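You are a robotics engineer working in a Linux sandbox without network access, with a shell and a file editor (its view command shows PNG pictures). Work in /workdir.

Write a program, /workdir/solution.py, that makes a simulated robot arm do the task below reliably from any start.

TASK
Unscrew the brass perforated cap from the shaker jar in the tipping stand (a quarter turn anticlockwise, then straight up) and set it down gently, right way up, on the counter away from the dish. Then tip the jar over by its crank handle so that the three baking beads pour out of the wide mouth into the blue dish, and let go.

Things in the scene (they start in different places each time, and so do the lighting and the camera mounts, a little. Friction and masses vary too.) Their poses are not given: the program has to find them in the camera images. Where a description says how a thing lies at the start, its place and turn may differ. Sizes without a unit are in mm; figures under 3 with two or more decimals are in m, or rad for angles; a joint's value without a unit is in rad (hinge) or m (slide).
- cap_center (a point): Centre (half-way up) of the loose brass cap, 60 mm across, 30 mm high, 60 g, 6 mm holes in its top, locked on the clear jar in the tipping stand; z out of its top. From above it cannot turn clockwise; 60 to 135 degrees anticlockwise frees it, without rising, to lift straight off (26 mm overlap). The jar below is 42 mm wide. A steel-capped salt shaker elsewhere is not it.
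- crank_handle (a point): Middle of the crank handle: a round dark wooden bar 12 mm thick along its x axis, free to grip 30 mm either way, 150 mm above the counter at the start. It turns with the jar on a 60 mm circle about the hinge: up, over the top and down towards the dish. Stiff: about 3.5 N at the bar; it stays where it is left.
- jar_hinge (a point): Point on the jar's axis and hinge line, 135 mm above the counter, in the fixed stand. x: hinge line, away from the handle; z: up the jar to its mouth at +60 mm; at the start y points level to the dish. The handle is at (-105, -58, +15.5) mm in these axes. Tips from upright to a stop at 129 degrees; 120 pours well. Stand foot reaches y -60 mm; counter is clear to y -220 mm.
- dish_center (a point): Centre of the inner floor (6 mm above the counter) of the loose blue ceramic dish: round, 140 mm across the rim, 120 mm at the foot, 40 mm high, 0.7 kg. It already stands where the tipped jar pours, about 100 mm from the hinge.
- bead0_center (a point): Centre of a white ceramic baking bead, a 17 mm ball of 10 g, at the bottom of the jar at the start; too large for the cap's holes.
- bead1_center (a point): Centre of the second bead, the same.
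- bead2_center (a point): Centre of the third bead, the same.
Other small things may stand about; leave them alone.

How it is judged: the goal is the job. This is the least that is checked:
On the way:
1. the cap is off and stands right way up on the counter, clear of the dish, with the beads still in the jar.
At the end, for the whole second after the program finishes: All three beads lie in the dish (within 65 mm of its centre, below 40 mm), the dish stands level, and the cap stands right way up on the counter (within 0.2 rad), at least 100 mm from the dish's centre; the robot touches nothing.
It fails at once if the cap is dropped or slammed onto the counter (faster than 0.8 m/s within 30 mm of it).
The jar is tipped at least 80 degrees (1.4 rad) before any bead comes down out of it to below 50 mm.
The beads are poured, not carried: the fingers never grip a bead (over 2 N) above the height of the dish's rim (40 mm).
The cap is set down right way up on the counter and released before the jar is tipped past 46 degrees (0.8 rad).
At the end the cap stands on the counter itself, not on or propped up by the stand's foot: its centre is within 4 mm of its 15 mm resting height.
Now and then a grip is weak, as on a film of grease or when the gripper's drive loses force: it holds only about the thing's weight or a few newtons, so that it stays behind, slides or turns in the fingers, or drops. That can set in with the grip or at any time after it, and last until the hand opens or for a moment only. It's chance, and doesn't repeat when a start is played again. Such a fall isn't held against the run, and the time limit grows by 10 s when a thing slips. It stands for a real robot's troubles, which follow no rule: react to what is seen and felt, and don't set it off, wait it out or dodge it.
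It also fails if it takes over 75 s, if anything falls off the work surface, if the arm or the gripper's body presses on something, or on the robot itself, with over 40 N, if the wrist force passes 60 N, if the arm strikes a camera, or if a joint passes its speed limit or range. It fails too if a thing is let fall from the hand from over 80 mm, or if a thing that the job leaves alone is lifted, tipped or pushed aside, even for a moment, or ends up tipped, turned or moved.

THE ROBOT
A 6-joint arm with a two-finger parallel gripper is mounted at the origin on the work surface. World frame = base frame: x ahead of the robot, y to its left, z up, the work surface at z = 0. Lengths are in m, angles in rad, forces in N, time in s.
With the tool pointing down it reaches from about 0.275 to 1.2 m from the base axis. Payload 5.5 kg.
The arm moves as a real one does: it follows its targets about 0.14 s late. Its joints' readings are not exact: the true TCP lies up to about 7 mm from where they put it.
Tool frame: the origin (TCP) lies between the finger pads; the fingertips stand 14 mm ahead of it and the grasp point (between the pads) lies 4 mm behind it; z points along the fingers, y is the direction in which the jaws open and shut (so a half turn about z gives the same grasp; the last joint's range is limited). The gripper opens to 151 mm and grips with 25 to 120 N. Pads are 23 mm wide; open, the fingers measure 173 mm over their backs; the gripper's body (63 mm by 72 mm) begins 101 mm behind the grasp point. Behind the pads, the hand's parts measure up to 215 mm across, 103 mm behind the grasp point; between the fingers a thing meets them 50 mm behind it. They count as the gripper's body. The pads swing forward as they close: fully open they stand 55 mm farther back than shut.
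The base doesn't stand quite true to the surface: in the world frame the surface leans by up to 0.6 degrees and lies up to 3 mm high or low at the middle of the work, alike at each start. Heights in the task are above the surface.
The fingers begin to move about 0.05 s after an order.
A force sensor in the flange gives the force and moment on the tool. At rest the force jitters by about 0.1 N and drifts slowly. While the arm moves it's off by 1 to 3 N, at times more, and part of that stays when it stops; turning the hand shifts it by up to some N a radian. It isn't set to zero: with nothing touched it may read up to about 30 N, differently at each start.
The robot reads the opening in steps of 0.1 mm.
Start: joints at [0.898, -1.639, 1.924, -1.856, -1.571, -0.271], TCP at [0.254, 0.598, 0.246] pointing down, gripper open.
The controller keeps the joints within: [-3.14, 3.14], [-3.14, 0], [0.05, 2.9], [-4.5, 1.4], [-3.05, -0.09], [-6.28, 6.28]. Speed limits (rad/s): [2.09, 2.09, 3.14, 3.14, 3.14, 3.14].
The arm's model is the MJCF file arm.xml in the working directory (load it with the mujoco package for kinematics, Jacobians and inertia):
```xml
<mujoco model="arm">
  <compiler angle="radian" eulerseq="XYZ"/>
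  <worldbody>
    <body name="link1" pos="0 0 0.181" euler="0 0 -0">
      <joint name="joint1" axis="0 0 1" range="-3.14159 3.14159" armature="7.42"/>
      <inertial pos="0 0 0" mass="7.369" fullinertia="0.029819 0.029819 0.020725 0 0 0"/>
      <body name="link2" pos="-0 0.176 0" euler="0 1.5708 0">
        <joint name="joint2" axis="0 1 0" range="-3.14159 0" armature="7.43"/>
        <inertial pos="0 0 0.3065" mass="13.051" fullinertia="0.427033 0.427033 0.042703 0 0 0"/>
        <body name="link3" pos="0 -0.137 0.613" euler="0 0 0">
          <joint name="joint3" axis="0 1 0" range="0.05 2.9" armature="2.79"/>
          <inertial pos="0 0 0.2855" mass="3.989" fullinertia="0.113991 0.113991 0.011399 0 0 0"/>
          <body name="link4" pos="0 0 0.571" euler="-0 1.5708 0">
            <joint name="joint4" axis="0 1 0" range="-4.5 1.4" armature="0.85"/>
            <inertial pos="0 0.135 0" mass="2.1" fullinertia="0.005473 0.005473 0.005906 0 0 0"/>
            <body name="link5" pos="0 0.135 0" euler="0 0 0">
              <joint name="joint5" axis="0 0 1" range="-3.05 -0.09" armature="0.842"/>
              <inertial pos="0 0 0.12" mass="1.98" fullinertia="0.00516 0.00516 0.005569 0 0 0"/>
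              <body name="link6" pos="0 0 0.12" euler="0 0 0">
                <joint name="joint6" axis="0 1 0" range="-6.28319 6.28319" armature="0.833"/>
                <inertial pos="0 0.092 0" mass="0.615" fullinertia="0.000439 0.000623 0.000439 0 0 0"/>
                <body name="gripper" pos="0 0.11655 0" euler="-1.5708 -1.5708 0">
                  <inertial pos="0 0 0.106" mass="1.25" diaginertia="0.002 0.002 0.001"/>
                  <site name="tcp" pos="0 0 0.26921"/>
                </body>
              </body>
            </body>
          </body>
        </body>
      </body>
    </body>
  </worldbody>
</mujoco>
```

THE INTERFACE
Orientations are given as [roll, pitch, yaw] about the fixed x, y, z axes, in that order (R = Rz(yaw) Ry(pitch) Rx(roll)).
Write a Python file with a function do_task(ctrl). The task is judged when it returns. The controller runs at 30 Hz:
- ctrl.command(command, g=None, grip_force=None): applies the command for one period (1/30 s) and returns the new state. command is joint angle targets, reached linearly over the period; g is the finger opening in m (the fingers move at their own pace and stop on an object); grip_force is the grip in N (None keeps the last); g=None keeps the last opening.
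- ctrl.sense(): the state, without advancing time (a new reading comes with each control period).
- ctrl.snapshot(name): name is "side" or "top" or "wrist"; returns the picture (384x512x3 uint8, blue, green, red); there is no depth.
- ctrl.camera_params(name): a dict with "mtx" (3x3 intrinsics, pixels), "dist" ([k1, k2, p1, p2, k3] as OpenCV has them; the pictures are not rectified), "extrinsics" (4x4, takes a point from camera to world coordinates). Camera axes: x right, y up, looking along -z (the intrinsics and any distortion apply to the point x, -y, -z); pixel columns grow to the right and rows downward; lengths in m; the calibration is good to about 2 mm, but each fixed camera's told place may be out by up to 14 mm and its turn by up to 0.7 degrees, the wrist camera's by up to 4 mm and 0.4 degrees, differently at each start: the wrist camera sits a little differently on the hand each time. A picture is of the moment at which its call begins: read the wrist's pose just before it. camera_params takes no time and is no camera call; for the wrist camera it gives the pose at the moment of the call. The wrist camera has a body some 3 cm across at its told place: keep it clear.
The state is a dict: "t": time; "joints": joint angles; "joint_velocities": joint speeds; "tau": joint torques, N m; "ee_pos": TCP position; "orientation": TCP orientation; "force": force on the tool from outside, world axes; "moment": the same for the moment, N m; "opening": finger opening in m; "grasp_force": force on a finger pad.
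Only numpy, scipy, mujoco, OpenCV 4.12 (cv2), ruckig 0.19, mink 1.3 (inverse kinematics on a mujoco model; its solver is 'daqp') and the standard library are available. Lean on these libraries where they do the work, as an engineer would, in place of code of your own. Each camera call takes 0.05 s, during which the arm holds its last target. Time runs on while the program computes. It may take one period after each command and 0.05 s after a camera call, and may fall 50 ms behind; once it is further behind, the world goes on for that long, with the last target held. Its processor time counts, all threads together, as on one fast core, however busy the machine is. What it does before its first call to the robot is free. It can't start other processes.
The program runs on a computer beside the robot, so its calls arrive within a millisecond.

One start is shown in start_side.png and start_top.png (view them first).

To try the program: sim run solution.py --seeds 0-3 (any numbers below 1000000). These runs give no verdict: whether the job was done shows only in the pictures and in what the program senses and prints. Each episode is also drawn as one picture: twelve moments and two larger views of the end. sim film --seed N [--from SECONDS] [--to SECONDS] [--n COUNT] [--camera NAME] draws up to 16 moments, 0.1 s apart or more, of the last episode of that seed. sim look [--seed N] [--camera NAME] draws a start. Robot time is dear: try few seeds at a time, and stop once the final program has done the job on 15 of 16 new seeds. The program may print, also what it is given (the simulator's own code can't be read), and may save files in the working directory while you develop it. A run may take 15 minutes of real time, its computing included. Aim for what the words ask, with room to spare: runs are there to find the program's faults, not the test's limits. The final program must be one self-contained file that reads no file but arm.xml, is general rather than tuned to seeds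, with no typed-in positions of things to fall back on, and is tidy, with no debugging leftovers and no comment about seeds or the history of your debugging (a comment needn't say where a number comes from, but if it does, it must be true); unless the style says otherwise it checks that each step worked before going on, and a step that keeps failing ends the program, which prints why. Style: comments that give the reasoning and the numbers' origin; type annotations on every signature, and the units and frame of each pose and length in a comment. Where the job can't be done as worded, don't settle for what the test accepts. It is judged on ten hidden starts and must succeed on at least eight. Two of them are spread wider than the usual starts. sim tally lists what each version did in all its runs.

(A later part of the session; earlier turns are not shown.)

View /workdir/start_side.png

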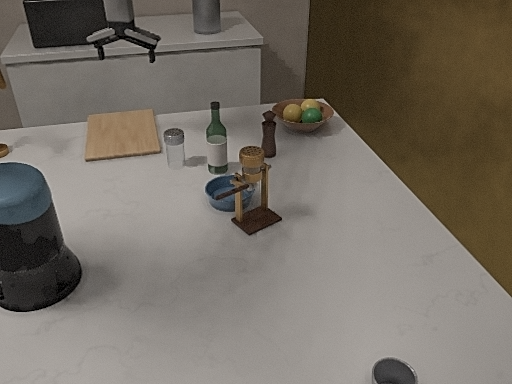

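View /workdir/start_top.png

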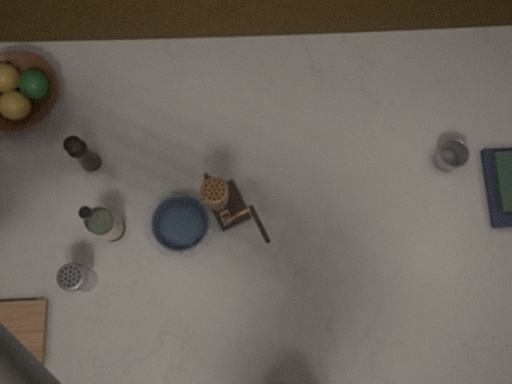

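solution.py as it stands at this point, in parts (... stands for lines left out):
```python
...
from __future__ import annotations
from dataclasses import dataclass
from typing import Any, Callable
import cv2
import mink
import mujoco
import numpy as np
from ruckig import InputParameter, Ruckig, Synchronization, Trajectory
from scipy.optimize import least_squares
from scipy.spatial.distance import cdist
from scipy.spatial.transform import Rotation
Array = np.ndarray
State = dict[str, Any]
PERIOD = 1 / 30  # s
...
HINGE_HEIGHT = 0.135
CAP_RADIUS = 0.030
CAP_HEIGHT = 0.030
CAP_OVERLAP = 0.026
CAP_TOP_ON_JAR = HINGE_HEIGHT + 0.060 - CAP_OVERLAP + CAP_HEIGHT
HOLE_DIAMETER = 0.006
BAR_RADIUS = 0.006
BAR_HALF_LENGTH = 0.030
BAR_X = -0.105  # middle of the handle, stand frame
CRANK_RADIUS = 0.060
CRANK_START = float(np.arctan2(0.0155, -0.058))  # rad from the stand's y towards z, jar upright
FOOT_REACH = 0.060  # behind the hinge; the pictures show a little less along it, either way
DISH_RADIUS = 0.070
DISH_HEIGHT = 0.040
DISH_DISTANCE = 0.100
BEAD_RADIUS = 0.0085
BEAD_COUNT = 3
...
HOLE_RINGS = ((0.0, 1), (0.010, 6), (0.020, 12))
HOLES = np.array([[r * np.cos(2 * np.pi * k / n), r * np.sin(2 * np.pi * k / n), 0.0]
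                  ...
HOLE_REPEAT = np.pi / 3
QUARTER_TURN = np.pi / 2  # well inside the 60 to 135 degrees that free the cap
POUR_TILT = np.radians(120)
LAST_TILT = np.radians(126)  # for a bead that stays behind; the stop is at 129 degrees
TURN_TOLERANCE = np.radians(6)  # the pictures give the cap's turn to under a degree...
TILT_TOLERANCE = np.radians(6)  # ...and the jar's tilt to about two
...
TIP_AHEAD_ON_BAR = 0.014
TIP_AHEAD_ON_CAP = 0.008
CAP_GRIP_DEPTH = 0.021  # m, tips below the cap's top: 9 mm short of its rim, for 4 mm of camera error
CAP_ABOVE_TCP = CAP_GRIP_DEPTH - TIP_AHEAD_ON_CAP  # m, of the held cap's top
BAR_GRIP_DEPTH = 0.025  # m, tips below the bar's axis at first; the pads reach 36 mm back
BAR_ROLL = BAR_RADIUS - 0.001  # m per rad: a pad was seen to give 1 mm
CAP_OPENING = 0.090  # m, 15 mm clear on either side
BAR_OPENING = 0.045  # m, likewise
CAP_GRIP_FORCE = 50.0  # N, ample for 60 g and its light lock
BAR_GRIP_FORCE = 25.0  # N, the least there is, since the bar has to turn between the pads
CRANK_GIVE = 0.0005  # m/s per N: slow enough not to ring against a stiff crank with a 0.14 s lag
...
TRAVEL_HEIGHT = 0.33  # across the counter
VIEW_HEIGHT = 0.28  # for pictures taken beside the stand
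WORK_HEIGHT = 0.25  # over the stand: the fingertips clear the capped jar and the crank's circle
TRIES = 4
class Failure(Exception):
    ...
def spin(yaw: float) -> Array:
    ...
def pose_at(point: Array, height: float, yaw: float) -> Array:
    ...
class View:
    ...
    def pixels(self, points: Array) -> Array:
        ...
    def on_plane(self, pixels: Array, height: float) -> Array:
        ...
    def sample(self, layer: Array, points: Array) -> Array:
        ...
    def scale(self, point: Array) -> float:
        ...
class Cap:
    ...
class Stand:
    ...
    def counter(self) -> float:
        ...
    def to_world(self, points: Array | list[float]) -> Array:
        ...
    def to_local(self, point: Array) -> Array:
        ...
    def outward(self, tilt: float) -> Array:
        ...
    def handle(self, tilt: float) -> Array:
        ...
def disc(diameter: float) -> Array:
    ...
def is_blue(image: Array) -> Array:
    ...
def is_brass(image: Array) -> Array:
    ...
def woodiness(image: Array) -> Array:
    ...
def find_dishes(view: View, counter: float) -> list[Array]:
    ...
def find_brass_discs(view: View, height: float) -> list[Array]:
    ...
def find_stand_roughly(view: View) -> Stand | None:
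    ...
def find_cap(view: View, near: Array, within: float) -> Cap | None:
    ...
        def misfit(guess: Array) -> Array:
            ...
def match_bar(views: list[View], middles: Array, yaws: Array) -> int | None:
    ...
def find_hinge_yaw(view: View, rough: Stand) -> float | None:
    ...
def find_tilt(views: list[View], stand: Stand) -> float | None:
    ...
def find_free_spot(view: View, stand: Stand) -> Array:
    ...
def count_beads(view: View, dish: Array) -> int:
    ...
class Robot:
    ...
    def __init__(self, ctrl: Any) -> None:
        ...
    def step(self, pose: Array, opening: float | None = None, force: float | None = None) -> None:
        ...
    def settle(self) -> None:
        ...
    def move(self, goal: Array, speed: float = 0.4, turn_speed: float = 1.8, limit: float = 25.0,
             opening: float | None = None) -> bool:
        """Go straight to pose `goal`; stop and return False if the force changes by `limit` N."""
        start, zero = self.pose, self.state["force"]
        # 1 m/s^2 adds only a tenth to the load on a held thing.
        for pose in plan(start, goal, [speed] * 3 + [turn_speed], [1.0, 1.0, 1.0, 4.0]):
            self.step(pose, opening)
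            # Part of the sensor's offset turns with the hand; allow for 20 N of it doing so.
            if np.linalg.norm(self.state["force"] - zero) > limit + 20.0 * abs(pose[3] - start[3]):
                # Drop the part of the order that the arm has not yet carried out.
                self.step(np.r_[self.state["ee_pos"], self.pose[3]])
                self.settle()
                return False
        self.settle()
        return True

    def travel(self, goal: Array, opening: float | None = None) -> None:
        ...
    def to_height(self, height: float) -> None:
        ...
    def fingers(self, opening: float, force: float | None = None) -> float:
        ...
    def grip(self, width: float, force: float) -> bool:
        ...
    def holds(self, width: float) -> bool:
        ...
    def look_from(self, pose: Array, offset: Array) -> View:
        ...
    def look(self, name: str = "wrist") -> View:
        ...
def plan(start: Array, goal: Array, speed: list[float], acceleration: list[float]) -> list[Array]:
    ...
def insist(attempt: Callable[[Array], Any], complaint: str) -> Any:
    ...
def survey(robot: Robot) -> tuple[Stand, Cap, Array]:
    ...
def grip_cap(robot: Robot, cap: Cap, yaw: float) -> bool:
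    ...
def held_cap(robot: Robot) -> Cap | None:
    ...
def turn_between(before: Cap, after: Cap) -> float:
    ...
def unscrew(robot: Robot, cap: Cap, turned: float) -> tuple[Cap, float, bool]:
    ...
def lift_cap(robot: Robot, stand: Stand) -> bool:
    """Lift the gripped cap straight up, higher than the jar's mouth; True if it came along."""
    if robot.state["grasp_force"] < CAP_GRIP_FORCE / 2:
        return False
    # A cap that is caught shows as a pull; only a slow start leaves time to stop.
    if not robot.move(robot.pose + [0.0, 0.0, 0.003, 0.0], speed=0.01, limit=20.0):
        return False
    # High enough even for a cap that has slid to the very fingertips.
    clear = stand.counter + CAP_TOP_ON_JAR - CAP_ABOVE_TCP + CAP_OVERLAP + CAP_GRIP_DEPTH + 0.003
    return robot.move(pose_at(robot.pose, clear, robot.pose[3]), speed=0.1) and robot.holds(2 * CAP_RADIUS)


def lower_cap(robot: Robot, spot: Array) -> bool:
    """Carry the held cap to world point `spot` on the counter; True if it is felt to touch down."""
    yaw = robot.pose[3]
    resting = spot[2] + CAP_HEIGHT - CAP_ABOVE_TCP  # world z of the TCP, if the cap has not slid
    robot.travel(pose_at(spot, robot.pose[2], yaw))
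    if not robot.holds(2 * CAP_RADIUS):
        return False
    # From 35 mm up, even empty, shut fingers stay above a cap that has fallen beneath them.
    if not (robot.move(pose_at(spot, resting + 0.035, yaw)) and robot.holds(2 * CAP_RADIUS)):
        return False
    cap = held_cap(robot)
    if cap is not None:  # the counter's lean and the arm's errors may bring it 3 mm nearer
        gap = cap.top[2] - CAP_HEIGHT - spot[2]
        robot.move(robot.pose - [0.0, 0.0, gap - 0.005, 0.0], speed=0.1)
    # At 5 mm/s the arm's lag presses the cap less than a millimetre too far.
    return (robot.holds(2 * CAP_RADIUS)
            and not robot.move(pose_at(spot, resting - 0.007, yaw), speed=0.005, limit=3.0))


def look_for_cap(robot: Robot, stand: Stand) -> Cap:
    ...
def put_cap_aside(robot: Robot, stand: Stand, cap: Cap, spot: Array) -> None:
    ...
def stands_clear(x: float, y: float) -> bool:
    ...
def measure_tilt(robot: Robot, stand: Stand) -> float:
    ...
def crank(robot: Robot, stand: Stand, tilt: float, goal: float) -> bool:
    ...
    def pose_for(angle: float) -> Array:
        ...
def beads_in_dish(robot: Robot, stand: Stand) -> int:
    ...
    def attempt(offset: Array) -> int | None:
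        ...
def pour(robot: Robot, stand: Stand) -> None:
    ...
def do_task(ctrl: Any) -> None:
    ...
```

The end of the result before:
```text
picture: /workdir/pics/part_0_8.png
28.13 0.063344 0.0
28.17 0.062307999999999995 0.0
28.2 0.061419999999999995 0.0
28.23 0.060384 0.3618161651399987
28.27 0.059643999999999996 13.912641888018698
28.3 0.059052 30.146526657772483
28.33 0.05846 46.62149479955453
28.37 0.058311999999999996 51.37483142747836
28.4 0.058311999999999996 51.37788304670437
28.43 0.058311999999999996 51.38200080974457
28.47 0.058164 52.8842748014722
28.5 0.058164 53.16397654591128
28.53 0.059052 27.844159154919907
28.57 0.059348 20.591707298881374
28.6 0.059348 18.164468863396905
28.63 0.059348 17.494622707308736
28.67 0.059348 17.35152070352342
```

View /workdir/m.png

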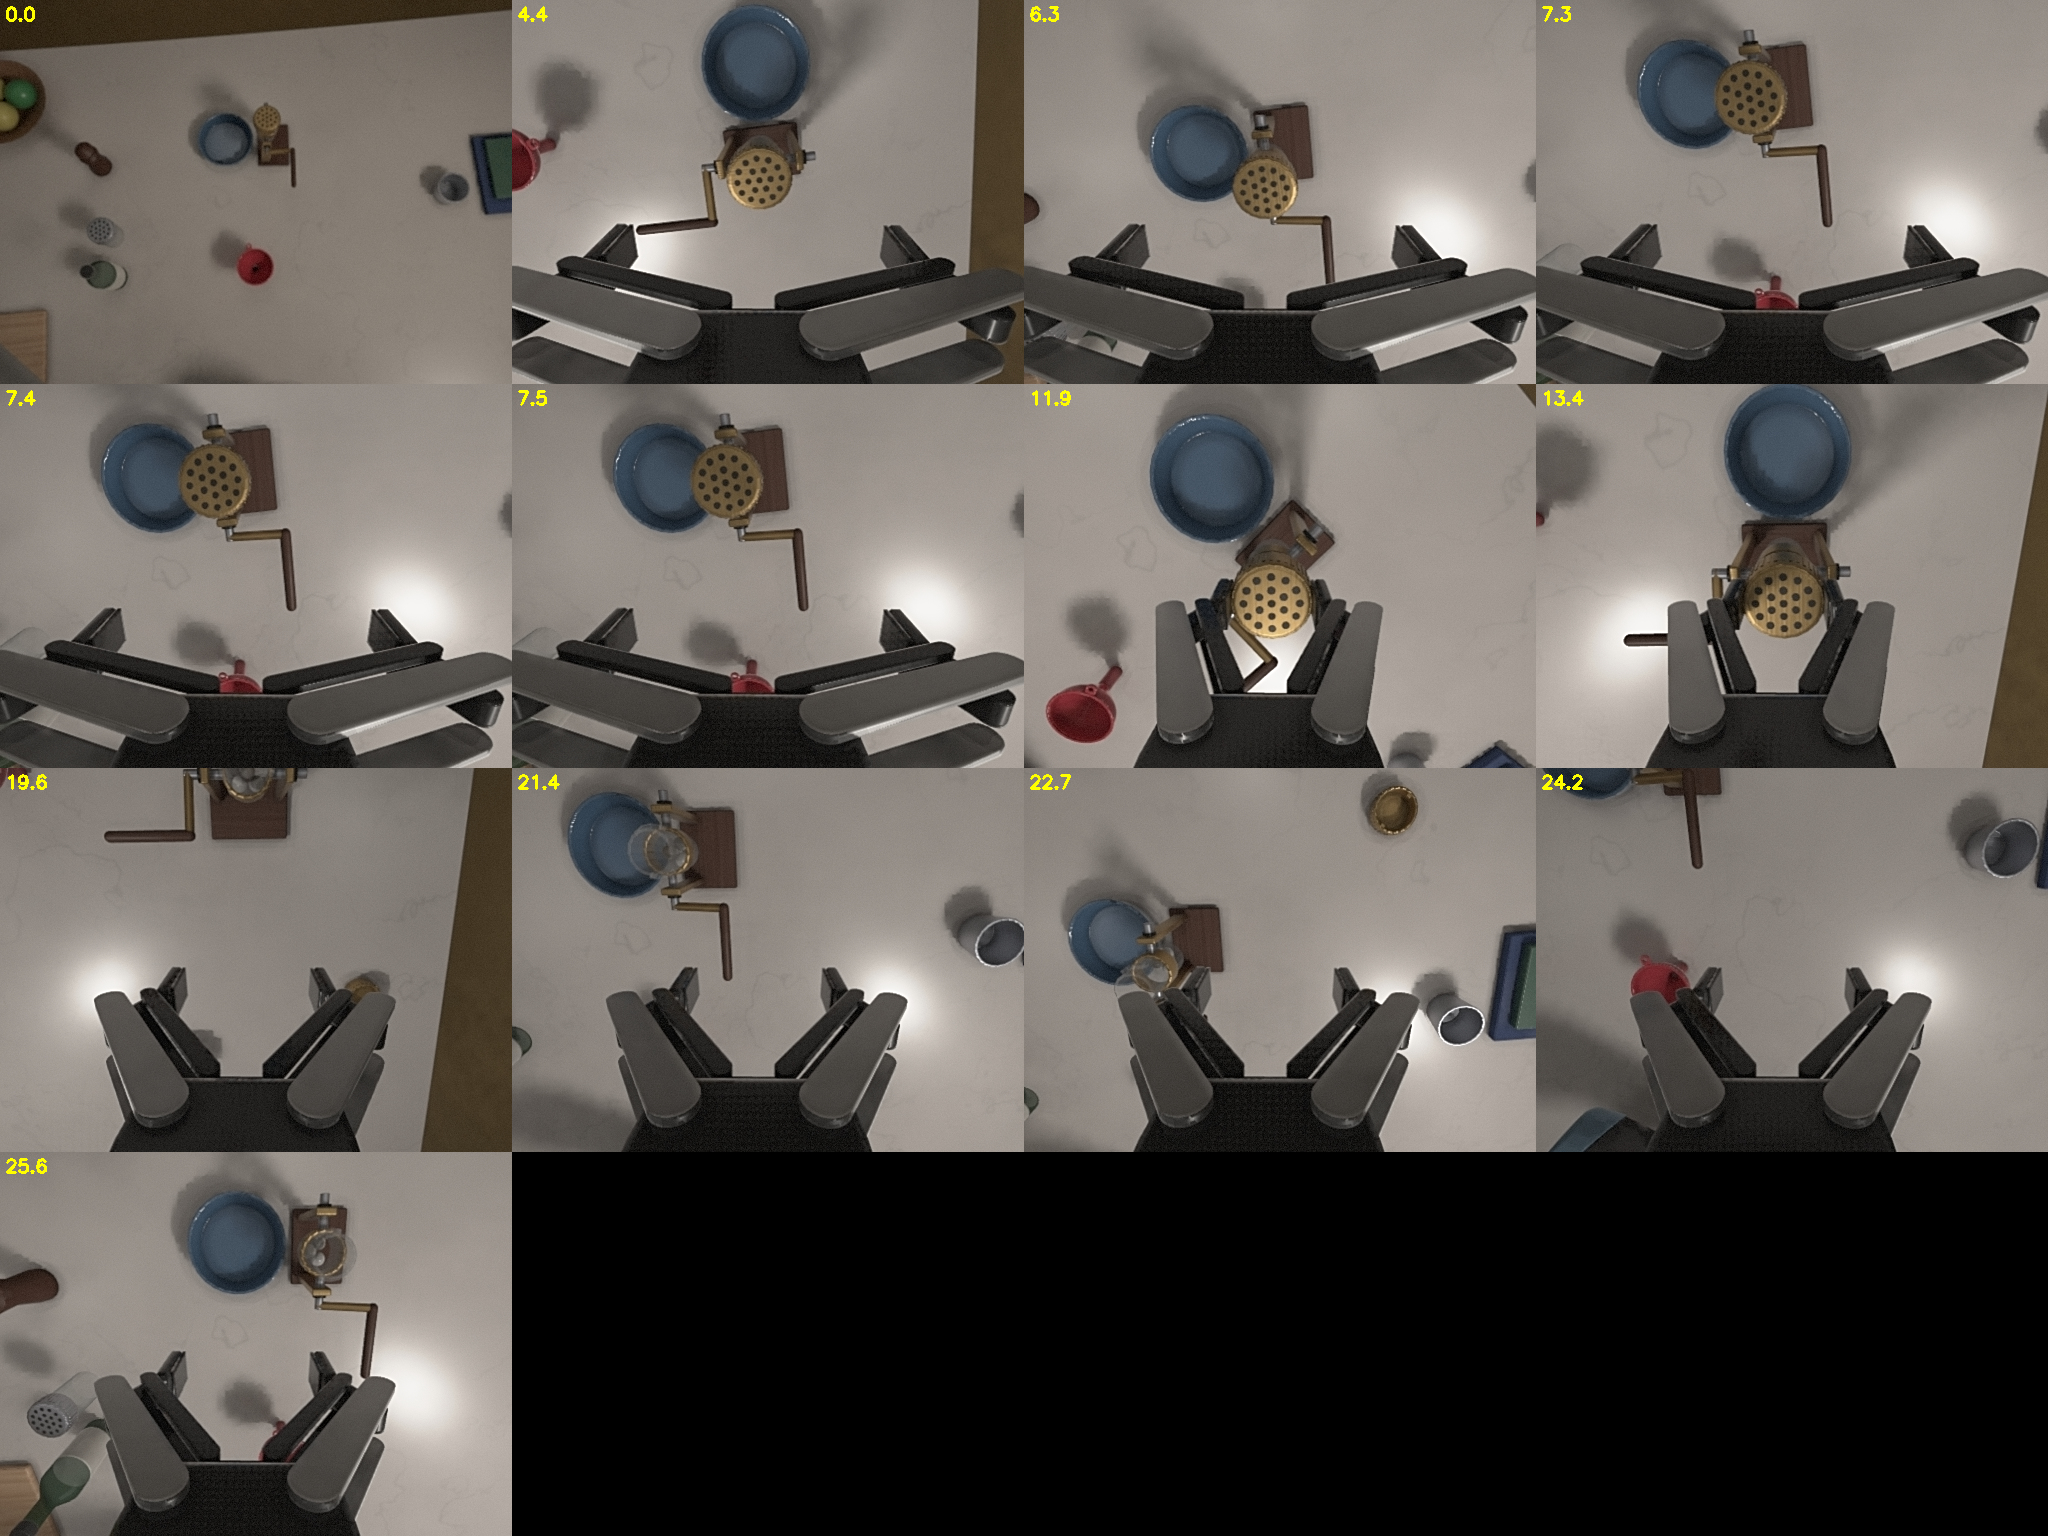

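```bash
cd /workdir; python - <<'E'
s=open('solution.py').read()
def rep(a,b):
    global s
    assert s.count(a)==1,(s.count(a),a); s=s.replace(a,b)
rep('''             opening: float | None = None) -> bool:
        """Go straight to pose `goal`; stop and return False if the force changes by `limit` N."""
''','''             opening: float | None = None, settle: bool = True) -> bool:
        """Go straight to pose `goal`; stop and return False if the force changes by `limit` N.

        `speed` is in m/s along each world axis and `turn_speed` in rad/s. Without `settle` the next
        move may start while the arm is still catching up.
        """
''')
rep('''                return False
        self.settle()
        return True''','''                return False
        if settle:
            self.settle()
        return True''')
rep('''    if not robot.move(robot.pose + [0.0, 0.0, 0.003, 0.0], speed=0.01, limit=20.0):
        return False
''','''    if not robot.move(robot.pose + [0.0, 0.0, 0.003, 0.0], speed=0.01, limit=20.0):
        return False
''')
rep('''    return robot.move(pose_at(robot.pose, clear, robot.pose[3]), speed=0.1) and robot.holds(2 * CAP_RADIUS)
''','''    return (robot.move(pose_at(robot.pose, clear, robot.pose[3]), speed=0.1, settle=False)
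            and robot.holds(2 * CAP_RADIUS))
''')
rep('''    robot.travel(pose_at(spot, robot.pose[2], yaw))
    if not robot.holds(2 * CAP_RADIUS):
        return False
    # From 35 mm up, even empty, shut fingers stay above a cap that has fallen beneath them.
    if not (robot.move(pose_at(spot, resting + 0.035, yaw)) and robot.holds(2 * CAP_RADIUS)):
        return False
''','''    # Across and down without a pause, since a cap that falls from this high may bounce over. At
    # 35 mm up, even empty, shut fingers stay above a cap that has fallen beneath them.
    if not (robot.move(pose_at(spot, robot.pose[2], yaw), settle=False) and robot.holds(2 * CAP_RADIUS)
            and robot.move(pose_at(spot, resting + 0.035, yaw)) and robot.holds(2 * CAP_RADIUS)):
        return False
''')
rep('''    if robot.state["grasp_force"] < CAP_GRIP_FORCE / 2:
''','''    if robot.state["grasp_force"] < CAP_GRIP_FORCE / 2:  # the grip is felt to be failing
''')
open('solution.py','w').write(s)
E
cat solution.py; awk 'length>110' solution.py
```

```text
"""Unscrew the shaker's cap, set it on the counter, and crank the jar over to pour its beads.

The top camera finds the stand roughly; the wrist camera then measures everything that is touched,
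so the errors of the joint readings largely cancel. The hand points straight down throughout.

Units are m, rad, N and s. A "pose" is [x, y, z, yaw] of the TCP in the world frame. The "stand
frame" has its origin at the hinge point, x along the hinge, y level towards the dish and z up.
"""
from __future__ import annotations

from dataclasses import dataclass
from typing import Any, Callable

import cv2
import mink
import mujoco
import numpy as np
from ruckig import InputParameter, Ruckig, Synchronization, Trajectory
from scipy.optimize import least_squares
from scipy.spatial.distance import cdist
from scipy.spatial.transform import Rotation

Array = np.ndarray
State = dict[str, Any]

PERIOD = 1 / 30  # s

# Sizes from the task's description (m; heights above the counter).
HINGE_HEIGHT = 0.135
CAP_RADIUS = 0.030
CAP_HEIGHT = 0.030
CAP_OVERLAP = 0.026
CAP_TOP_ON_JAR = HINGE_HEIGHT + 0.060 - CAP_OVERLAP + CAP_HEIGHT
HOLE_DIAMETER = 0.006
BAR_RADIUS = 0.006
BAR_HALF_LENGTH = 0.030
BAR_X = -0.105  # middle of the handle, stand frame
CRANK_RADIUS = 0.060
CRANK_START = float(np.arctan2(0.0155, -0.058))  # rad from the stand's y towards z, jar upright
FOOT_REACH = 0.060  # behind the hinge; the pictures show a little less along it, either way
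DISH_RADIUS = 0.070
DISH_HEIGHT = 0.040
DISH_DISTANCE = 0.100
BEAD_RADIUS = 0.0085
BEAD_COUNT = 3

# The cap's holes in its own frame (m), measured in wrist pictures: one in the middle, 6 on a
# 10 mm ring and 12 on a 20 mm ring. The pattern repeats every 60 degrees.
HOLE_RINGS = ((0.0, 1), (0.010, 6), (0.020, 12))
HOLES = np.array([[r * np.cos(2 * np.pi * k / n), r * np.sin(2 * np.pi * k / n), 0.0]
                  for r, n in HOLE_RINGS for k in range(n)])
HOLE_REPEAT = np.pi / 3

QUARTER_TURN = np.pi / 2  # well inside the 60 to 135 degrees that free the cap
POUR_TILT = np.radians(120)
LAST_TILT = np.radians(126)  # for a bead that stays behind; the stop is at 129 degrees
TURN_TOLERANCE = np.radians(6)  # the pictures give the cap's turn to under a degree...
TILT_TOLERANCE = np.radians(6)  # ...and the jar's tilt to about two

# Fingertips ahead of the TCP (m): 14 mm when shut, as stated. They swing back as on an 80 mm link,
# which fits the stated 55 mm when open and gives 6 mm at the cap's width.
TIP_AHEAD_ON_BAR = 0.014
TIP_AHEAD_ON_CAP = 0.008
CAP_GRIP_DEPTH = 0.021  # m, tips below the cap's top: 9 mm short of its rim, for 4 mm of camera error
CAP_ABOVE_TCP = CAP_GRIP_DEPTH - TIP_AHEAD_ON_CAP  # m, of the held cap's top
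BAR_GRIP_DEPTH = 0.025  # m, tips below the bar's axis at first; the pads reach 36 mm back
BAR_ROLL = BAR_RADIUS - 0.001  # m per rad: a pad was seen to give 1 mm
CAP_OPENING = 0.090  # m, 15 mm clear on either side
BAR_OPENING = 0.045  # m, likewise
CAP_GRIP_FORCE = 50.0  # N, ample for 60 g and its light lock
BAR_GRIP_FORCE = 25.0  # N, the least there is, since the bar has to turn between the pads
CRANK_GIVE = 0.0005  # m/s per N: slow enough not to ring against a stiff crank with a 0.14 s lag

# World z of the TCP (m). The tallest thing seen about is a bottle of 0.22 m.
TRAVEL_HEIGHT = 0.33  # across the counter
VIEW_HEIGHT = 0.28  # for pictures taken beside the stand
WORK_HEIGHT = 0.25  # over the stand: the fingertips clear the capped jar and the crank's circle

TRIES = 4


class Failure(Exception):
    """A step that cannot be made to work; the text says why."""


def spin(yaw: float) -> Array:
    """Rotation matrix for a turn of `yaw` about the world's z."""
    return Rotation.from_euler("z", yaw).as_matrix()


def pose_at(point: Array, height: float, yaw: float) -> Array:
    """The pose over world `point` with the TCP at world z `height`."""
    return np.array([point[0], point[1], height, yaw])


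# ------------------------------------------------------------------------------------- seeing


@dataclass
class View:
    """A picture and the camera that took it."""

    image: Array  # blue, green, red as floats, scaled so that the counter is about (1, 1, 1)
    matrix: Array
    distortion: Array
    rotation: Array  # camera (OpenCV's axes) to world
    origin: Array  # world frame

    def pixels(self, points: Array) -> Array:
        """Pixels (..., 2) of world points (..., 3)."""
        local = (points.reshape(-1, 3) - self.origin) @ self.rotation
        flat = local[:, :2] / local[:, 2:]
        # Only k1 and k2 matter here, and cv2.projectPoints is too slow for whole grids.
        r2 = (flat ** 2).sum(1, keepdims=True)
        flat = flat * (1 + self.distortion[0] * r2 + self.distortion[1] * r2 ** 2)
        return (flat * np.diag(self.matrix)[:2] + self.matrix[:2, 2]).reshape(*points.shape[:-1], 2)

    def on_plane(self, pixels: Array, height: float) -> Array:
        """World points (n, 3) where the rays of `pixels` meet the level plane z = `height`."""
        flat = cv2.undistortPoints(np.asarray(pixels, float).reshape(-1, 1, 2),
                                   self.matrix, self.distortion).reshape(-1, 2)
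        rays = np.c_[flat, np.ones(len(flat))] @ self.rotation.T
        return self.origin + rays * ((height - self.origin[2]) / rays[:, 2:])

    def sample(self, layer: Array, points: Array) -> Array:
        """Values of an image-sized `layer` at a grid (rows, columns, 3) of world points."""
        return cv2.remap(layer, self.pixels(points).astype(np.float32), None, cv2.INTER_LINEAR)

    def scale(self, point: Array) -> float:
        """Pixels per m at a world point."""
        return self.matrix[0, 0] / ((point - self.origin) @ self.rotation[:, 2])


@dataclass
class Cap:
    """The cap, seen right way up."""

    top: Array  # middle of its top face, world frame
    turn: float  # of its holes about the world's z, known only up to HOLE_REPEAT


@dataclass
class Stand:
    """The tipping stand."""

    hinge: Array  # world frame
    yaw: float  # of the hinge line, from the world's x

    @property
    def counter(self) -> float:
        """World z of the counter under the stand."""
        return self.hinge[2] - HINGE_HEIGHT

    def to_world(self, points: Array | list[float]) -> Array:
        """World coordinates of stand-frame points (..., 3)."""
        return self.hinge + np.asarray(points) @ spin(self.yaw).T

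    def to_local(self, point: Array) -> Array:
        """Stand-frame coordinates of a world point."""
        return (point - self.hinge) @ spin(self.yaw)

    def outward(self, tilt: float) -> Array:
        """World unit vector from the hinge line to the handle with the jar tipped by `tilt`."""
        return spin(self.yaw) @ [0.0, np.cos(CRANK_START - tilt), np.sin(CRANK_START - tilt)]

    def handle(self, tilt: float) -> Array:
        """World position of the handle's middle with the jar tipped by `tilt`."""
        return self.to_world([BAR_X, 0.0, 0.0]) + CRANK_RADIUS * self.outward(tilt)


def disc(diameter: float) -> Array:
    """A round structuring element about `diameter` pixels across."""
    size = 2 * int(diameter / 2) + 1
    return cv2.getStructuringElement(cv2.MORPH_ELLIPSE, (size, size))


def is_blue(image: Array) -> Array:
    """Mask of the dish's glaze. Colours are told by channel ratios, which shadows leave alone."""
    blue, _, red = cv2.split(cv2.GaussianBlur(image, (3, 3), 0))
    return (blue > 1.3 * red).astype(np.uint8)


def is_brass(image: Array) -> Array:
    """Mask of yellow metal: yellower than the dark wood, which has green below 1.2 times blue."""
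    blue, green, red = cv2.split(cv2.GaussianBlur(image, (3, 3), 0))
    return ((green > 1.2 * blue) & (red > 1.35 * blue) & (red < 1.4 * green)).astype(np.uint8)


def woodiness(image: Array) -> Array:
    """0 to 1 for dark brown, which the handle shows as about (0.36, 0.39, 0.49) of the counter."""
    blue, green, red = cv2.split(cv2.GaussianBlur(image, (5, 5), 0) + 0.01)
    brown = (red > 1.06 * blue) & (red < 1.7 * green)
    return np.clip((0.85 - image[..., 1]) / 0.35, 0, 1).astype(np.float32) * brown


def find_dishes(view: View, counter: float) -> list[Array]:
    """World centres, at rim height, of the blue things with the dish's round outline."""
    found = []
    for outline in cv2.findContours(is_blue(view.image), cv2.RETR_EXTERNAL, cv2.CHAIN_APPROX_NONE)[0]:
        if len(outline) < 60:
            continue
        rim = view.on_plane(outline, counter + DISH_HEIGHT)[:, :2].astype(np.float32)
        # The enclosing circle is still right when the jar hides a part of the rim.
        centre, radius = cv2.minEnclosingCircle(rim)
        if abs(radius - DISH_RADIUS) < 0.012 and cv2.contourArea(rim) > 0.5 * np.pi * radius ** 2:
            found.append(np.array([*centre, counter + DISH_HEIGHT]))
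    return found


def find_brass_discs(view: View, height: float) -> list[Array]:
    """World centres, on the plane z = `height`, of the brass patches about as wide as the cap."""
    scale = view.scale(view.on_plane(view.matrix[:2, 2], height)[0])
    solid = cv2.morphologyEx(is_brass(view.image), cv2.MORPH_CLOSE, disc(2 * HOLE_DIAMETER * scale))
    depth = cv2.distanceTransform(solid, cv2.DIST_L2, 5) / scale
    count, labels = cv2.connectedComponents((depth > 0.45 * CAP_RADIUS).astype(np.uint8))
    found = []
    for label in range(1, count):
        _, radius, _, pixel = cv2.minMaxLoc(depth, (labels == label).astype(np.uint8))
        if radius < 1.4 * CAP_RADIUS:
            found.append(view.on_plane(pixel, height)[0])
    return found


def find_stand_roughly(view: View) -> Stand | None:
    """The stand, to some 20 mm, from the top picture: a brass disc 100 mm from a blue dish."""
    pairs = [(cap, (dish - cap)[:2]) for cap in find_brass_discs(view, CAP_TOP_ON_JAR)
             for dish in find_dishes(view, 0.0)]
    if not pairs:
        return None
    cap, to_dish = min(pairs, key=lambda pair: abs(np.linalg.norm(pair[1]) - DISH_DISTANCE))
    if abs(np.linalg.norm(to_dish) - DISH_DISTANCE) > 0.04:
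        return None
    return Stand(np.array([cap[0], cap[1], HINGE_HEIGHT]), float(np.arctan2(-to_dish[0], to_dish[1])))


def find_cap(view: View, near: Array, within: float) -> Cap | None:
    """The cap by its holes, if it is about level, with its top `within` m sideways of world point `near`."""
    hole_size = HOLE_DIAMETER * view.scale(near)
    red = np.ascontiguousarray(view.image[..., 2])
    dark = red < 0.68 * cv2.morphologyEx(red, cv2.MORPH_CLOSE, disc(1.7 * hole_size + 1))
    _, _, stats, spots = cv2.connectedComponentsWithStats(dark.astype(np.uint8), connectivity=4)
    fill = stats[:, cv2.CC_STAT_AREA] / (np.pi / 4 * hole_size ** 2)
    spots = spots[(fill > 0.4) & (fill < 1.7) & (stats[:, 2:4].max(1) < 1.5 * hole_size + 1)]
    if len(spots) == 0:
        return None
    points = view.on_plane(spots, near[2])
    gaps = cdist(points, points)
    inner, outer = abs(gaps - HOLE_RINGS[1][0]) < 0.0015, abs(gaps - HOLE_RINGS[2][0]) < 0.002
    votes = (inner | outer).sum(1) * (np.linalg.norm(points - near, axis=1) < within)
    brass = cv2.blur(is_brass(view.image).astype(np.float32), (int(4 * hole_size),) * 2)
    for middle in np.argsort(-votes)[:3]:
        column, row = spots[middle].astype(int)
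        if votes[middle] < 10 or brass[row, column] < 0.15:  # the salt shaker has holes too
            continue
        spokes = points[inner[middle]] - points[middle]
        turn = np.angle(np.exp(6j * np.arctan2(spokes[:, 1], spokes[:, 0])).sum()) / 6
        seen = spots[inner[middle] | outer[middle] | (gaps[middle] == 0)]

        def misfit(guess: Array) -> Array:
            drawn = view.pixels(guess[:3] + HOLES @ spin(guess[3]).T)
            return (drawn[cdist(seen, drawn).argmin(1)] - seen).ravel()

        fit = least_squares(misfit, [*points[middle], turn], x_scale=[1, 1, 10, 50],
                            loss="soft_l1", f_scale=0.3, max_nfev=15)
        # A level cap fits to about 0.1 mm; the rest admits one that leans on the stand's foot.
        if np.median(abs(fit.fun)) < 0.0007 * view.scale(near):
            return Cap(fit.x[:3], float(fit.x[3]))
    return None


def match_bar(views: list[View], middles: Array, yaws: Array) -> int | None:
    """Index of the level bar (world `middles`, along `yaws`) that best fits the pictures, if any does.

    A bar scores where it is wood inside its outline and not wood on either flank, which the
    stand's foot and the pepper mill, of the same colour but wider, do not.
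    """
    along = np.c_[np.cos(yaws), np.sin(yaws), np.zeros(len(yaws))]
    axis = middles[:, None] + along[:, None] * np.linspace(-0.9, 0.9, 14)[:, None] * BAR_HALF_LENGTH
    score = np.zeros(len(yaws))
    for view in views:
        wood = woodiness(view.image)
        across = np.cross(along, middles - view.origin)
        across *= BAR_RADIUS / np.linalg.norm(across, axis=1, keepdims=True)
        strips = [view.sample(wood, axis + k * across[:, None]).mean(1)
                  for k in (-1.6, -1.15, -0.85, 0.0, 0.85, 1.15, 1.6)]
        score += (np.mean(strips[2:5], 0) - np.mean(strips[:2] + strips[5:], 0)) / len(views)
    best = int(score.argmax())
    return best if score[best] > 0.35 else None


def find_hinge_yaw(view: View, rough: Stand) -> float | None:
    """The hinge line's yaw, from where the handle lies around the upright jar."""
    yaws = rough.yaw + np.radians(np.arange(-40, 40, 0.1))
    best = match_bar([view], np.array([Stand(rough.hinge, yaw).handle(0.0) for yaw in yaws]), yaws)
    return None if best is None else float(yaws[best])


def find_tilt(views: list[View], stand: Stand) -> float | None:
    """How far the jar is tipped, from where the handle is on its circle."""
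    tilts = np.radians(np.arange(-4, 133, 0.5))
    best = match_bar(views, np.array([stand.handle(tilt) for tilt in tilts]),
                     np.full(len(tilts), stand.yaw))
    return None if best is None else float(tilts[best])


def find_free_spot(view: View, stand: Stand) -> Array:
    """A world point on the counter for the cap, behind the stand and away from coloured things."""
    cell = 0.004
    xs, ys = np.arange(-0.16, 0.10, cell), np.arange(-0.23, -0.09, cell)
    grid = np.stack([*np.meshgrid(xs, ys), np.full((len(ys), len(xs)), -HINGE_HEIGHT)], -1)
    patch = view.sample(cv2.GaussianBlur(view.image, (5, 5), 0), stand.to_world(grid))
    coloured = patch.max(2) > 1.25 * patch.min(2) + 0.02
    room = cv2.distanceTransform((~coloured).astype(np.uint8), cv2.DIST_L2, 5) * cell
    # At y = -160 mm the wrist camera, 93 mm nearer the jar, passes it with over 25 mm to spare;
    # the open fingers need 70 mm around the cap. Of equally free spots, x = 0 is the nearest.
    row = int(abs(ys + 0.160).argmin())
    merit = np.where(abs(xs) < 0.07, np.minimum(room[row], 0.07) - 0.1 * abs(xs), -np.inf)
    return stand.to_world(grid[row, merit.argmax()])


def count_beads(view: View, dish: Array) -> int:
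< truncated lines 322-415 >
..., width: float, force: float) -> bool:
        """Close on a thing `width` m wide with `force` N; True if it is held."""
        # Fingers that arrive at full speed strike with some 20 N, so creep the last few mm.
        self.fingers(width + 0.006, force)
        for opening in np.arange(width + 0.006, width - 0.004, -0.001):
            self.step(self.pose, opening)
        self.fingers(0.0)
        return self.holds(width)

    def holds(self, width: float) -> bool:
        """Whether the fingers are stopped by a thing `width` m wide; the pads give 2 mm."""
        return abs(self.state["opening"] - (width - 0.001)) < 0.005

    def look_from(self, pose: Array, offset: Array) -> View:
        """The wrist picture from `pose` shifted by a world `offset`."""
        self.travel(pose + [*offset, 0.0])
        return self.look()

    def look(self, name: str = "wrist") -> View:
        """Take a picture, with the wrist camera's pose corrected as far as it is known."""
        camera = self.ctrl.camera_params(name)
        image = self.ctrl.snapshot(name).astype(np.float32)
        # The counter fills most of each picture, bar the wrist picture's foot, where the hand is.
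        image /= np.median(image[:220:4, ::4].reshape(-1, 3), axis=0)
        rotation, origin = camera["extrinsics"][:3, :3] * [1, -1, -1], camera["extrinsics"][:3, 3]
        if name == "wrist":
            rotation = spin(self.camera_twist) @ rotation
            origin = origin + spin(self.pose[3]) @ self.camera_shift
        return View(image, camera["mtx"], camera["dist"], rotation, origin)


def plan(start: Array, goal: Array, speed: list[float], acceleration: list[float]) -> list[Array]:
    """A jerk-limited straight line from rest to rest, one point per period."""
    request = InputParameter(len(start))
    request.current_position, request.target_position = list(start), list(goal)
    request.max_velocity, request.max_acceleration = speed, acceleration
    request.max_jerk = [7 * a for a in acceleration]  # ramps as long as the arm's own lag
    request.synchronization = Synchronization.Phase
    path = Trajectory(len(start))
    Ruckig(len(start)).calculate(request, path)
    return [np.array(path.at_time(min(k * PERIOD, path.duration))[0])
            for k in range(1, int(path.duration / PERIOD) + 2)]


def insist(attempt: Callable[[Array], Any], complaint: str) -> Any:
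    """The first result of `attempt` that is not None, out of a few tries.

    Each try is given a different world offset for the hand, so that glare does not spoil them all.
    """
    for offset in ([0.0, 0.0, 0.0], [0.02, 0.0, 0.01], [-0.01, 0.02, 0.01], [-0.01, -0.02, 0.02]):
        result = attempt(np.array(offset))
        if result is not None:
            return result
    raise Failure(complaint)


# ------------------------------------------------------------------------------------- the job


def survey(robot: Robot) -> tuple[Stand, Cap, Array]:
    """Measure the stand, the cap and a world spot to put it on, and correct the wrist camera."""
    rough = insist(lambda _: find_stand_roughly(robot.look("top")),
                   "the stand and the dish are not to be seen in the top picture")
    top_above_hinge = np.array([0.0, 0.0, CAP_TOP_ON_JAR - HINGE_HEIGHT])
    poses = [pose_at(rough.hinge, WORK_HEIGHT, rough.yaw + QUARTER_TURN),
             pose_at(rough.hinge, WORK_HEIGHT, rough.yaw),
             # From 80 mm back the whole handle shows above the hand.
             pose_at(rough.to_world([-0.08, -0.02, 0.0]), WORK_HEIGHT, rough.yaw)]
    robot.to_height(TRAVEL_HEIGHT)
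    robot.travel(pose_at(poses[0], TRAVEL_HEIGHT, poses[0][3]))

    # The cap's axis is wanted to under a millimetre, since 4 N sideways at the cap tips the jar.
    # An error in the camera's place turns with the hand, and one in its yaw grows with the
    # sighting's sideways reach, so three sightings tell both from the cap's own place:
    #     seen = true - spin(hand's yaw) * shift - twist * (z cross reach).
    rows, seen = [], []
    for pose in poses:
        cap = insist(lambda offset: find_cap(robot.look_from(pose, offset),
                                             rough.hinge + top_above_hinge, 0.06),
                     "the cap is not to be seen on the jar")
        reach = cap.top - robot.ctrl.camera_params("wrist")["extrinsics"][:3, 3]
        rows.append(np.c_[np.eye(2), -spin(pose[3])[:2, :2], [reach[1], -reach[0]]])
        seen.append(cap.top)
    x, y, *robot.camera_shift[:2], robot.camera_twist = np.linalg.lstsq(
        np.vstack(rows), np.array(seen)[:, :2].ravel())[0]
    cap = Cap(np.array([x, y, np.mean(seen, axis=0)[2]]), cap.turn + robot.camera_twist)

    hinge = cap.top - top_above_hinge
    yaw = insist(lambda offset: find_hinge_yaw(robot.look_from(poses[-1], offset), Stand(hinge, rough.yaw)),
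                 "the crank handle is not to be seen")
    stand = Stand(hinge, yaw)
    return stand, cap, find_free_spot(robot.look(), stand)


def grip_cap(robot: Robot, cap: Cap, yaw: float) -> bool:
    """Come down on the cap from the present height, with the hand at `yaw`, and close on it."""
    robot.travel(pose_at(cap.top, robot.pose[2], yaw), opening=CAP_OPENING)
    landed = robot.move(pose_at(cap.top, cap.top[2] - CAP_ABOVE_TCP, yaw), speed=0.2, limit=10.0)
    return landed and robot.grip(2 * CAP_RADIUS, CAP_GRIP_FORCE)


def held_cap(robot: Robot) -> Cap | None:
    """The cap as seen between the fingers."""
    return find_cap(robot.look(), robot.pose[:3] + [0.0, 0.0, CAP_ABOVE_TCP], 0.02)


def turn_between(before: Cap, after: Cap) -> float:
    """The cap's anticlockwise turn between two sightings, taken to be from -7 to 53 degrees."""
    slack = np.radians(7)
    return (after.turn - before.turn + slack) % HOLE_REPEAT - slack


def unscrew(robot: Robot, cap: Cap, turned: float) -> tuple[Cap, float, bool]:
    """Turn the gripped cap, `turned` so far, to a quarter turn.

    Returns its last sighting, its whole turn as the holes show it, and whether it kept up.
    """
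    while turned < QUARTER_TURN - TURN_TOLERANCE:
        # At most 45 degrees at a time, or a slip could hide in the pattern's repeat.
        angle = min(QUARTER_TURN - turned, QUARTER_TURN / 2)
        unhindered = robot.move(robot.pose + [0.0, 0.0, 0.0, angle], turn_speed=1.2, limit=20.0)
        now = held_cap(robot)
        if now is None:
            return cap, turned, False
        followed = turn_between(cap, now)
        cap, turned = now, turned + followed
        if not unhindered or followed < angle - TURN_TOLERANCE:
            return cap, turned, False
    return cap, turned, True


def lift_cap(robot: Robot, stand: Stand) -> bool:
    """Lift the gripped cap straight up, higher than the jar's mouth; True if it came along."""
    if robot.state["grasp_force"] < CAP_GRIP_FORCE / 2:  # the grip is felt to be failing
        return False
    # A cap that is caught shows as a pull; only a slow start leaves time to stop.
    if not robot.move(robot.pose + [0.0, 0.0, 0.003, 0.0], speed=0.01, limit=20.0):
        return False
    # High enough even for a cap that has slid to the very fingertips.
    clear = stand.counter + CAP_TOP_ON_JAR - CAP_ABOVE_TCP + CAP_OVERLAP + CAP_GRIP_DEPTH + 0.003
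    return (robot.move(pose_at(robot.pose, clear, robot.pose[3]), speed=0.1, settle=False)
            and robot.holds(2 * CAP_RADIUS))


def lower_cap(robot: Robot, spot: Array) -> bool:
    """Carry the held cap to world point `spot` on the counter; True if it is felt to touch down."""
    yaw = robot.pose[3]
    resting = spot[2] + CAP_HEIGHT - CAP_ABOVE_TCP  # world z of the TCP, if the cap has not slid
    # Across and down without a pause, since a cap that falls from this high may bounce over. At
    # 35 mm up, even empty, shut fingers stay above a cap that has fallen beneath them.
    if not (robot.move(pose_at(spot, robot.pose[2], yaw), settle=False) and robot.holds(2 * CAP_RADIUS)
            and robot.move(pose_at(spot, resting + 0.035, yaw)) and robot.holds(2 * CAP_RADIUS)):
        return False
    cap = held_cap(robot)
    if cap is not None:  # the counter's lean and the arm's errors may bring it 3 mm nearer
        gap = cap.top[2] - CAP_HEIGHT - spot[2]
        robot.move(robot.pose - [0.0, 0.0, gap - 0.005, 0.0], speed=0.1)
    # At 5 mm/s the arm's lag presses the cap less than a millimetre too far.
    return (robot.holds(2 * CAP_RADIUS)
            and not robot.move(pose_at(spot, resting - 0.007, yaw), speed=0.005, limit=3.0))


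def look_for_cap(robot: Robot, stand: Stand) -> Cap:
    """Find the released cap, on the jar or low down: from here first, then from around the stand."""
    on_jar = stand.to_world([0.0, 0.0, CAP_TOP_ON_JAR - HINGE_HEIGHT])
    low = stand.to_world([0.0, 0.0, CAP_HEIGHT + 0.004 - HINGE_HEIGHT])  # counter, foot or dish
    around = [pose_at(stand.to_world([x, y, 0.0]), VIEW_HEIGHT, stand.yaw)
              for x, y in ((-0.09, -0.10), (0.05, -0.15), (-0.22, -0.15), (-0.07, 0.08))]
    for pose in [robot.pose, *around]:
        robot.travel(pose)
        view = robot.look()
        cap = find_cap(view, on_jar, 0.02) or find_cap(view, low, 0.5)
        if cap is not None:
            return cap
    raise Failure("the cap is not to be seen right way up, on the jar or near it")


def put_cap_aside(robot: Robot, stand: Stand, cap: Cap, spot: Array) -> None:
    """Get the cap off the jar and on to world point `spot`, going by where it is seen after each try."""
    turned = 0.0
    on_jar = True
    for _ in range(TRIES):
        if on_jar:
            firm = grip_cap(robot, cap, stand.yaw + turned)
            if firm:
                cap, turned, firm = unscrew(robot, cap, turned)
        else:  # fallen by the stand: keep the jaws along the hinge and the camera away from the jar
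            firm = grip_cap(robot, cap, stand.yaw + np.copysign(QUARTER_TURN, stand.to_local(cap.top)[1]))
        if not (firm and lift_cap(robot, stand) and lower_cap(robot, spot)):
            print("The cap did not follow the hand; looking for it.")
        robot.fingers(CAP_OPENING)
        robot.to_height(VIEW_HEIGHT)

        before, cap = cap, look_for_cap(robot, stand)
        x, y, z = stand.to_local(cap.top)
        on_jar = z > 0.0
        if on_jar:
            turned += turn_between(before, cap)
        elif stands_clear(x, y):
            return
    raise Failure("the cap keeps slipping from the fingers")


def stands_clear(x: float, y: float) -> bool:
    """Whether a cap at stand-frame (x, y) is off the stand's foot and well away from the dish."""
    off_foot = y < -FOOT_REACH - CAP_RADIUS - 0.005 or abs(x) > FOOT_REACH + CAP_RADIUS + 0.005
    return off_foot and np.hypot(x, y - DISH_DISTANCE) > 0.13  # 100 mm are asked for


def measure_tilt(robot: Robot, stand: Stand) -> float:
    """The jar's tilt, from two pictures of the handle taken 120 mm apart to give its height too."""
    poses = [pose_at(stand.to_world([-0.13, y, 0.0]), VIEW_HEIGHT, stand.yaw) for y in (0.06, -0.06)]
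    poses.sort(key=lambda pose: np.linalg.norm(pose[:2] - robot.pose[:2]))
    return insist(lambda offset: find_tilt([robot.look_from(pose, offset) for pose in poses], stand),
                  "the crank handle is not to be seen")


def crank(robot: Robot, stand: Stand, tilt: float, goal: float) -> bool:
    """Grip the handle with the jar at `tilt`, lead it round to `goal` and let go; False if lost."""
    # The hand stays upright, so the bar rolls down the pad that pushes it by its radius per
    # radian, some 10 mm in all. It starts deep in the fingers, and the hand rises to make up for that.
    def pose_for(angle: float) -> Array:
        depth = BAR_GRIP_DEPTH - BAR_ROLL * (angle - tilt)
        return np.r_[stand.handle(angle) + [0.0, 0.0, TIP_AHEAD_ON_BAR - depth], stand.yaw]

    robot.travel(pose_at(pose_for(tilt), robot.pose[2], stand.yaw), opening=BAR_OPENING)
    zero = robot.state["force"]
    held = (robot.move(pose_for(tilt), speed=0.2, limit=10.0)
            and robot.grip(2 * BAR_RADIUS, BAR_GRIP_FORCE))

    # The beads start to roll at 90 degrees. The slower the jar tips from there, the slower they
    # leave it and the farther they land from the dish's far wall.
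    brink = max(tilt, np.radians(82))
    angles = np.ravel(plan([tilt], [brink], [0.45], [1.5]) + plan([brink], [goal], [0.18], [1.5]))
    give = np.zeros(3)  # world frame
    for angle in angles:
        load = robot.state["force"] - zero
        # The crank takes some 10 N with the pads' friction; 35 N means that it is caught.
        held = held and robot.holds(2 * BAR_RADIUS) and np.linalg.norm(load) < 35.0
        if not held:
            break
        # A force along the crank's arm does no work: yield to it, beyond the sensor's 2 N of error.
        along_arm = load @ stand.outward(angle)
        give += stand.outward(angle) * (along_arm - np.clip(along_arm, -2.0, 2.0)) * CRANK_GIVE * PERIOD
        robot.step(pose_for(angle) + [*give, 0.0])
    robot.settle()
    robot.fingers(BAR_OPENING)
    robot.to_height(VIEW_HEIGHT)
    return held


def beads_in_dish(robot: Robot, stand: Stand) -> int:
    """Count the beads in the dish from above it, past the tipped jar's mouth."""
    pose = pose_at(stand.to_world([-0.08, DISH_DISTANCE + 0.02, 0.0]), VIEW_HEIGHT, stand.yaw)

    def attempt(offset: Array) -> int | None:
        view = robot.look_from(pose, offset)
        return max((count_beads(view, dish) for dish in find_dishes(view, stand.counter)), default=None)

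    return insist(attempt, "the dish is not to be seen")


def pour(robot: Robot, stand: Stand) -> None:
    """Tip the jar until the beads are seen in the dish."""
    tilt = measure_tilt(robot, stand)
    if tilt < TILT_TOLERANCE:  # within the pictures' error of where it was: the jar has not moved
        tilt = 0.0
    goal = POUR_TILT
    for _ in range(TRIES):
        if not crank(robot, stand, tilt, goal):
            print("The handle slipped from the fingers; gripping it again.")
        tilt = measure_tilt(robot, stand)
        if tilt < goal - TILT_TOLERANCE:
            continue
        beads = beads_in_dish(robot, stand)
        if beads >= BEAD_COUNT:
            print(f"The jar is tipped to {np.degrees(tilt):.0f} degrees and the beads are in the dish.")
            return
        if goal == LAST_TILT:
            raise Failure(f"the jar is fully tipped but only {beads} beads are seen in the dish")
        goal = LAST_TILT
    raise Failure("the jar will not tip far enough")


def do_task(ctrl: Any) -> None:
    """Do the job, or stop and print why it cannot be done."""
    cv2.setNumThreads(1)  # all threads' time is charged, so more of them gain nothing
    robot = Robot(ctrl)
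    try:
        stand, cap, spot = survey(robot)
        put_cap_aside(robot, stand, cap, spot)
        pour(robot, stand)
    except Failure as failure:
        print(f"Stopped: {failure}.")
```

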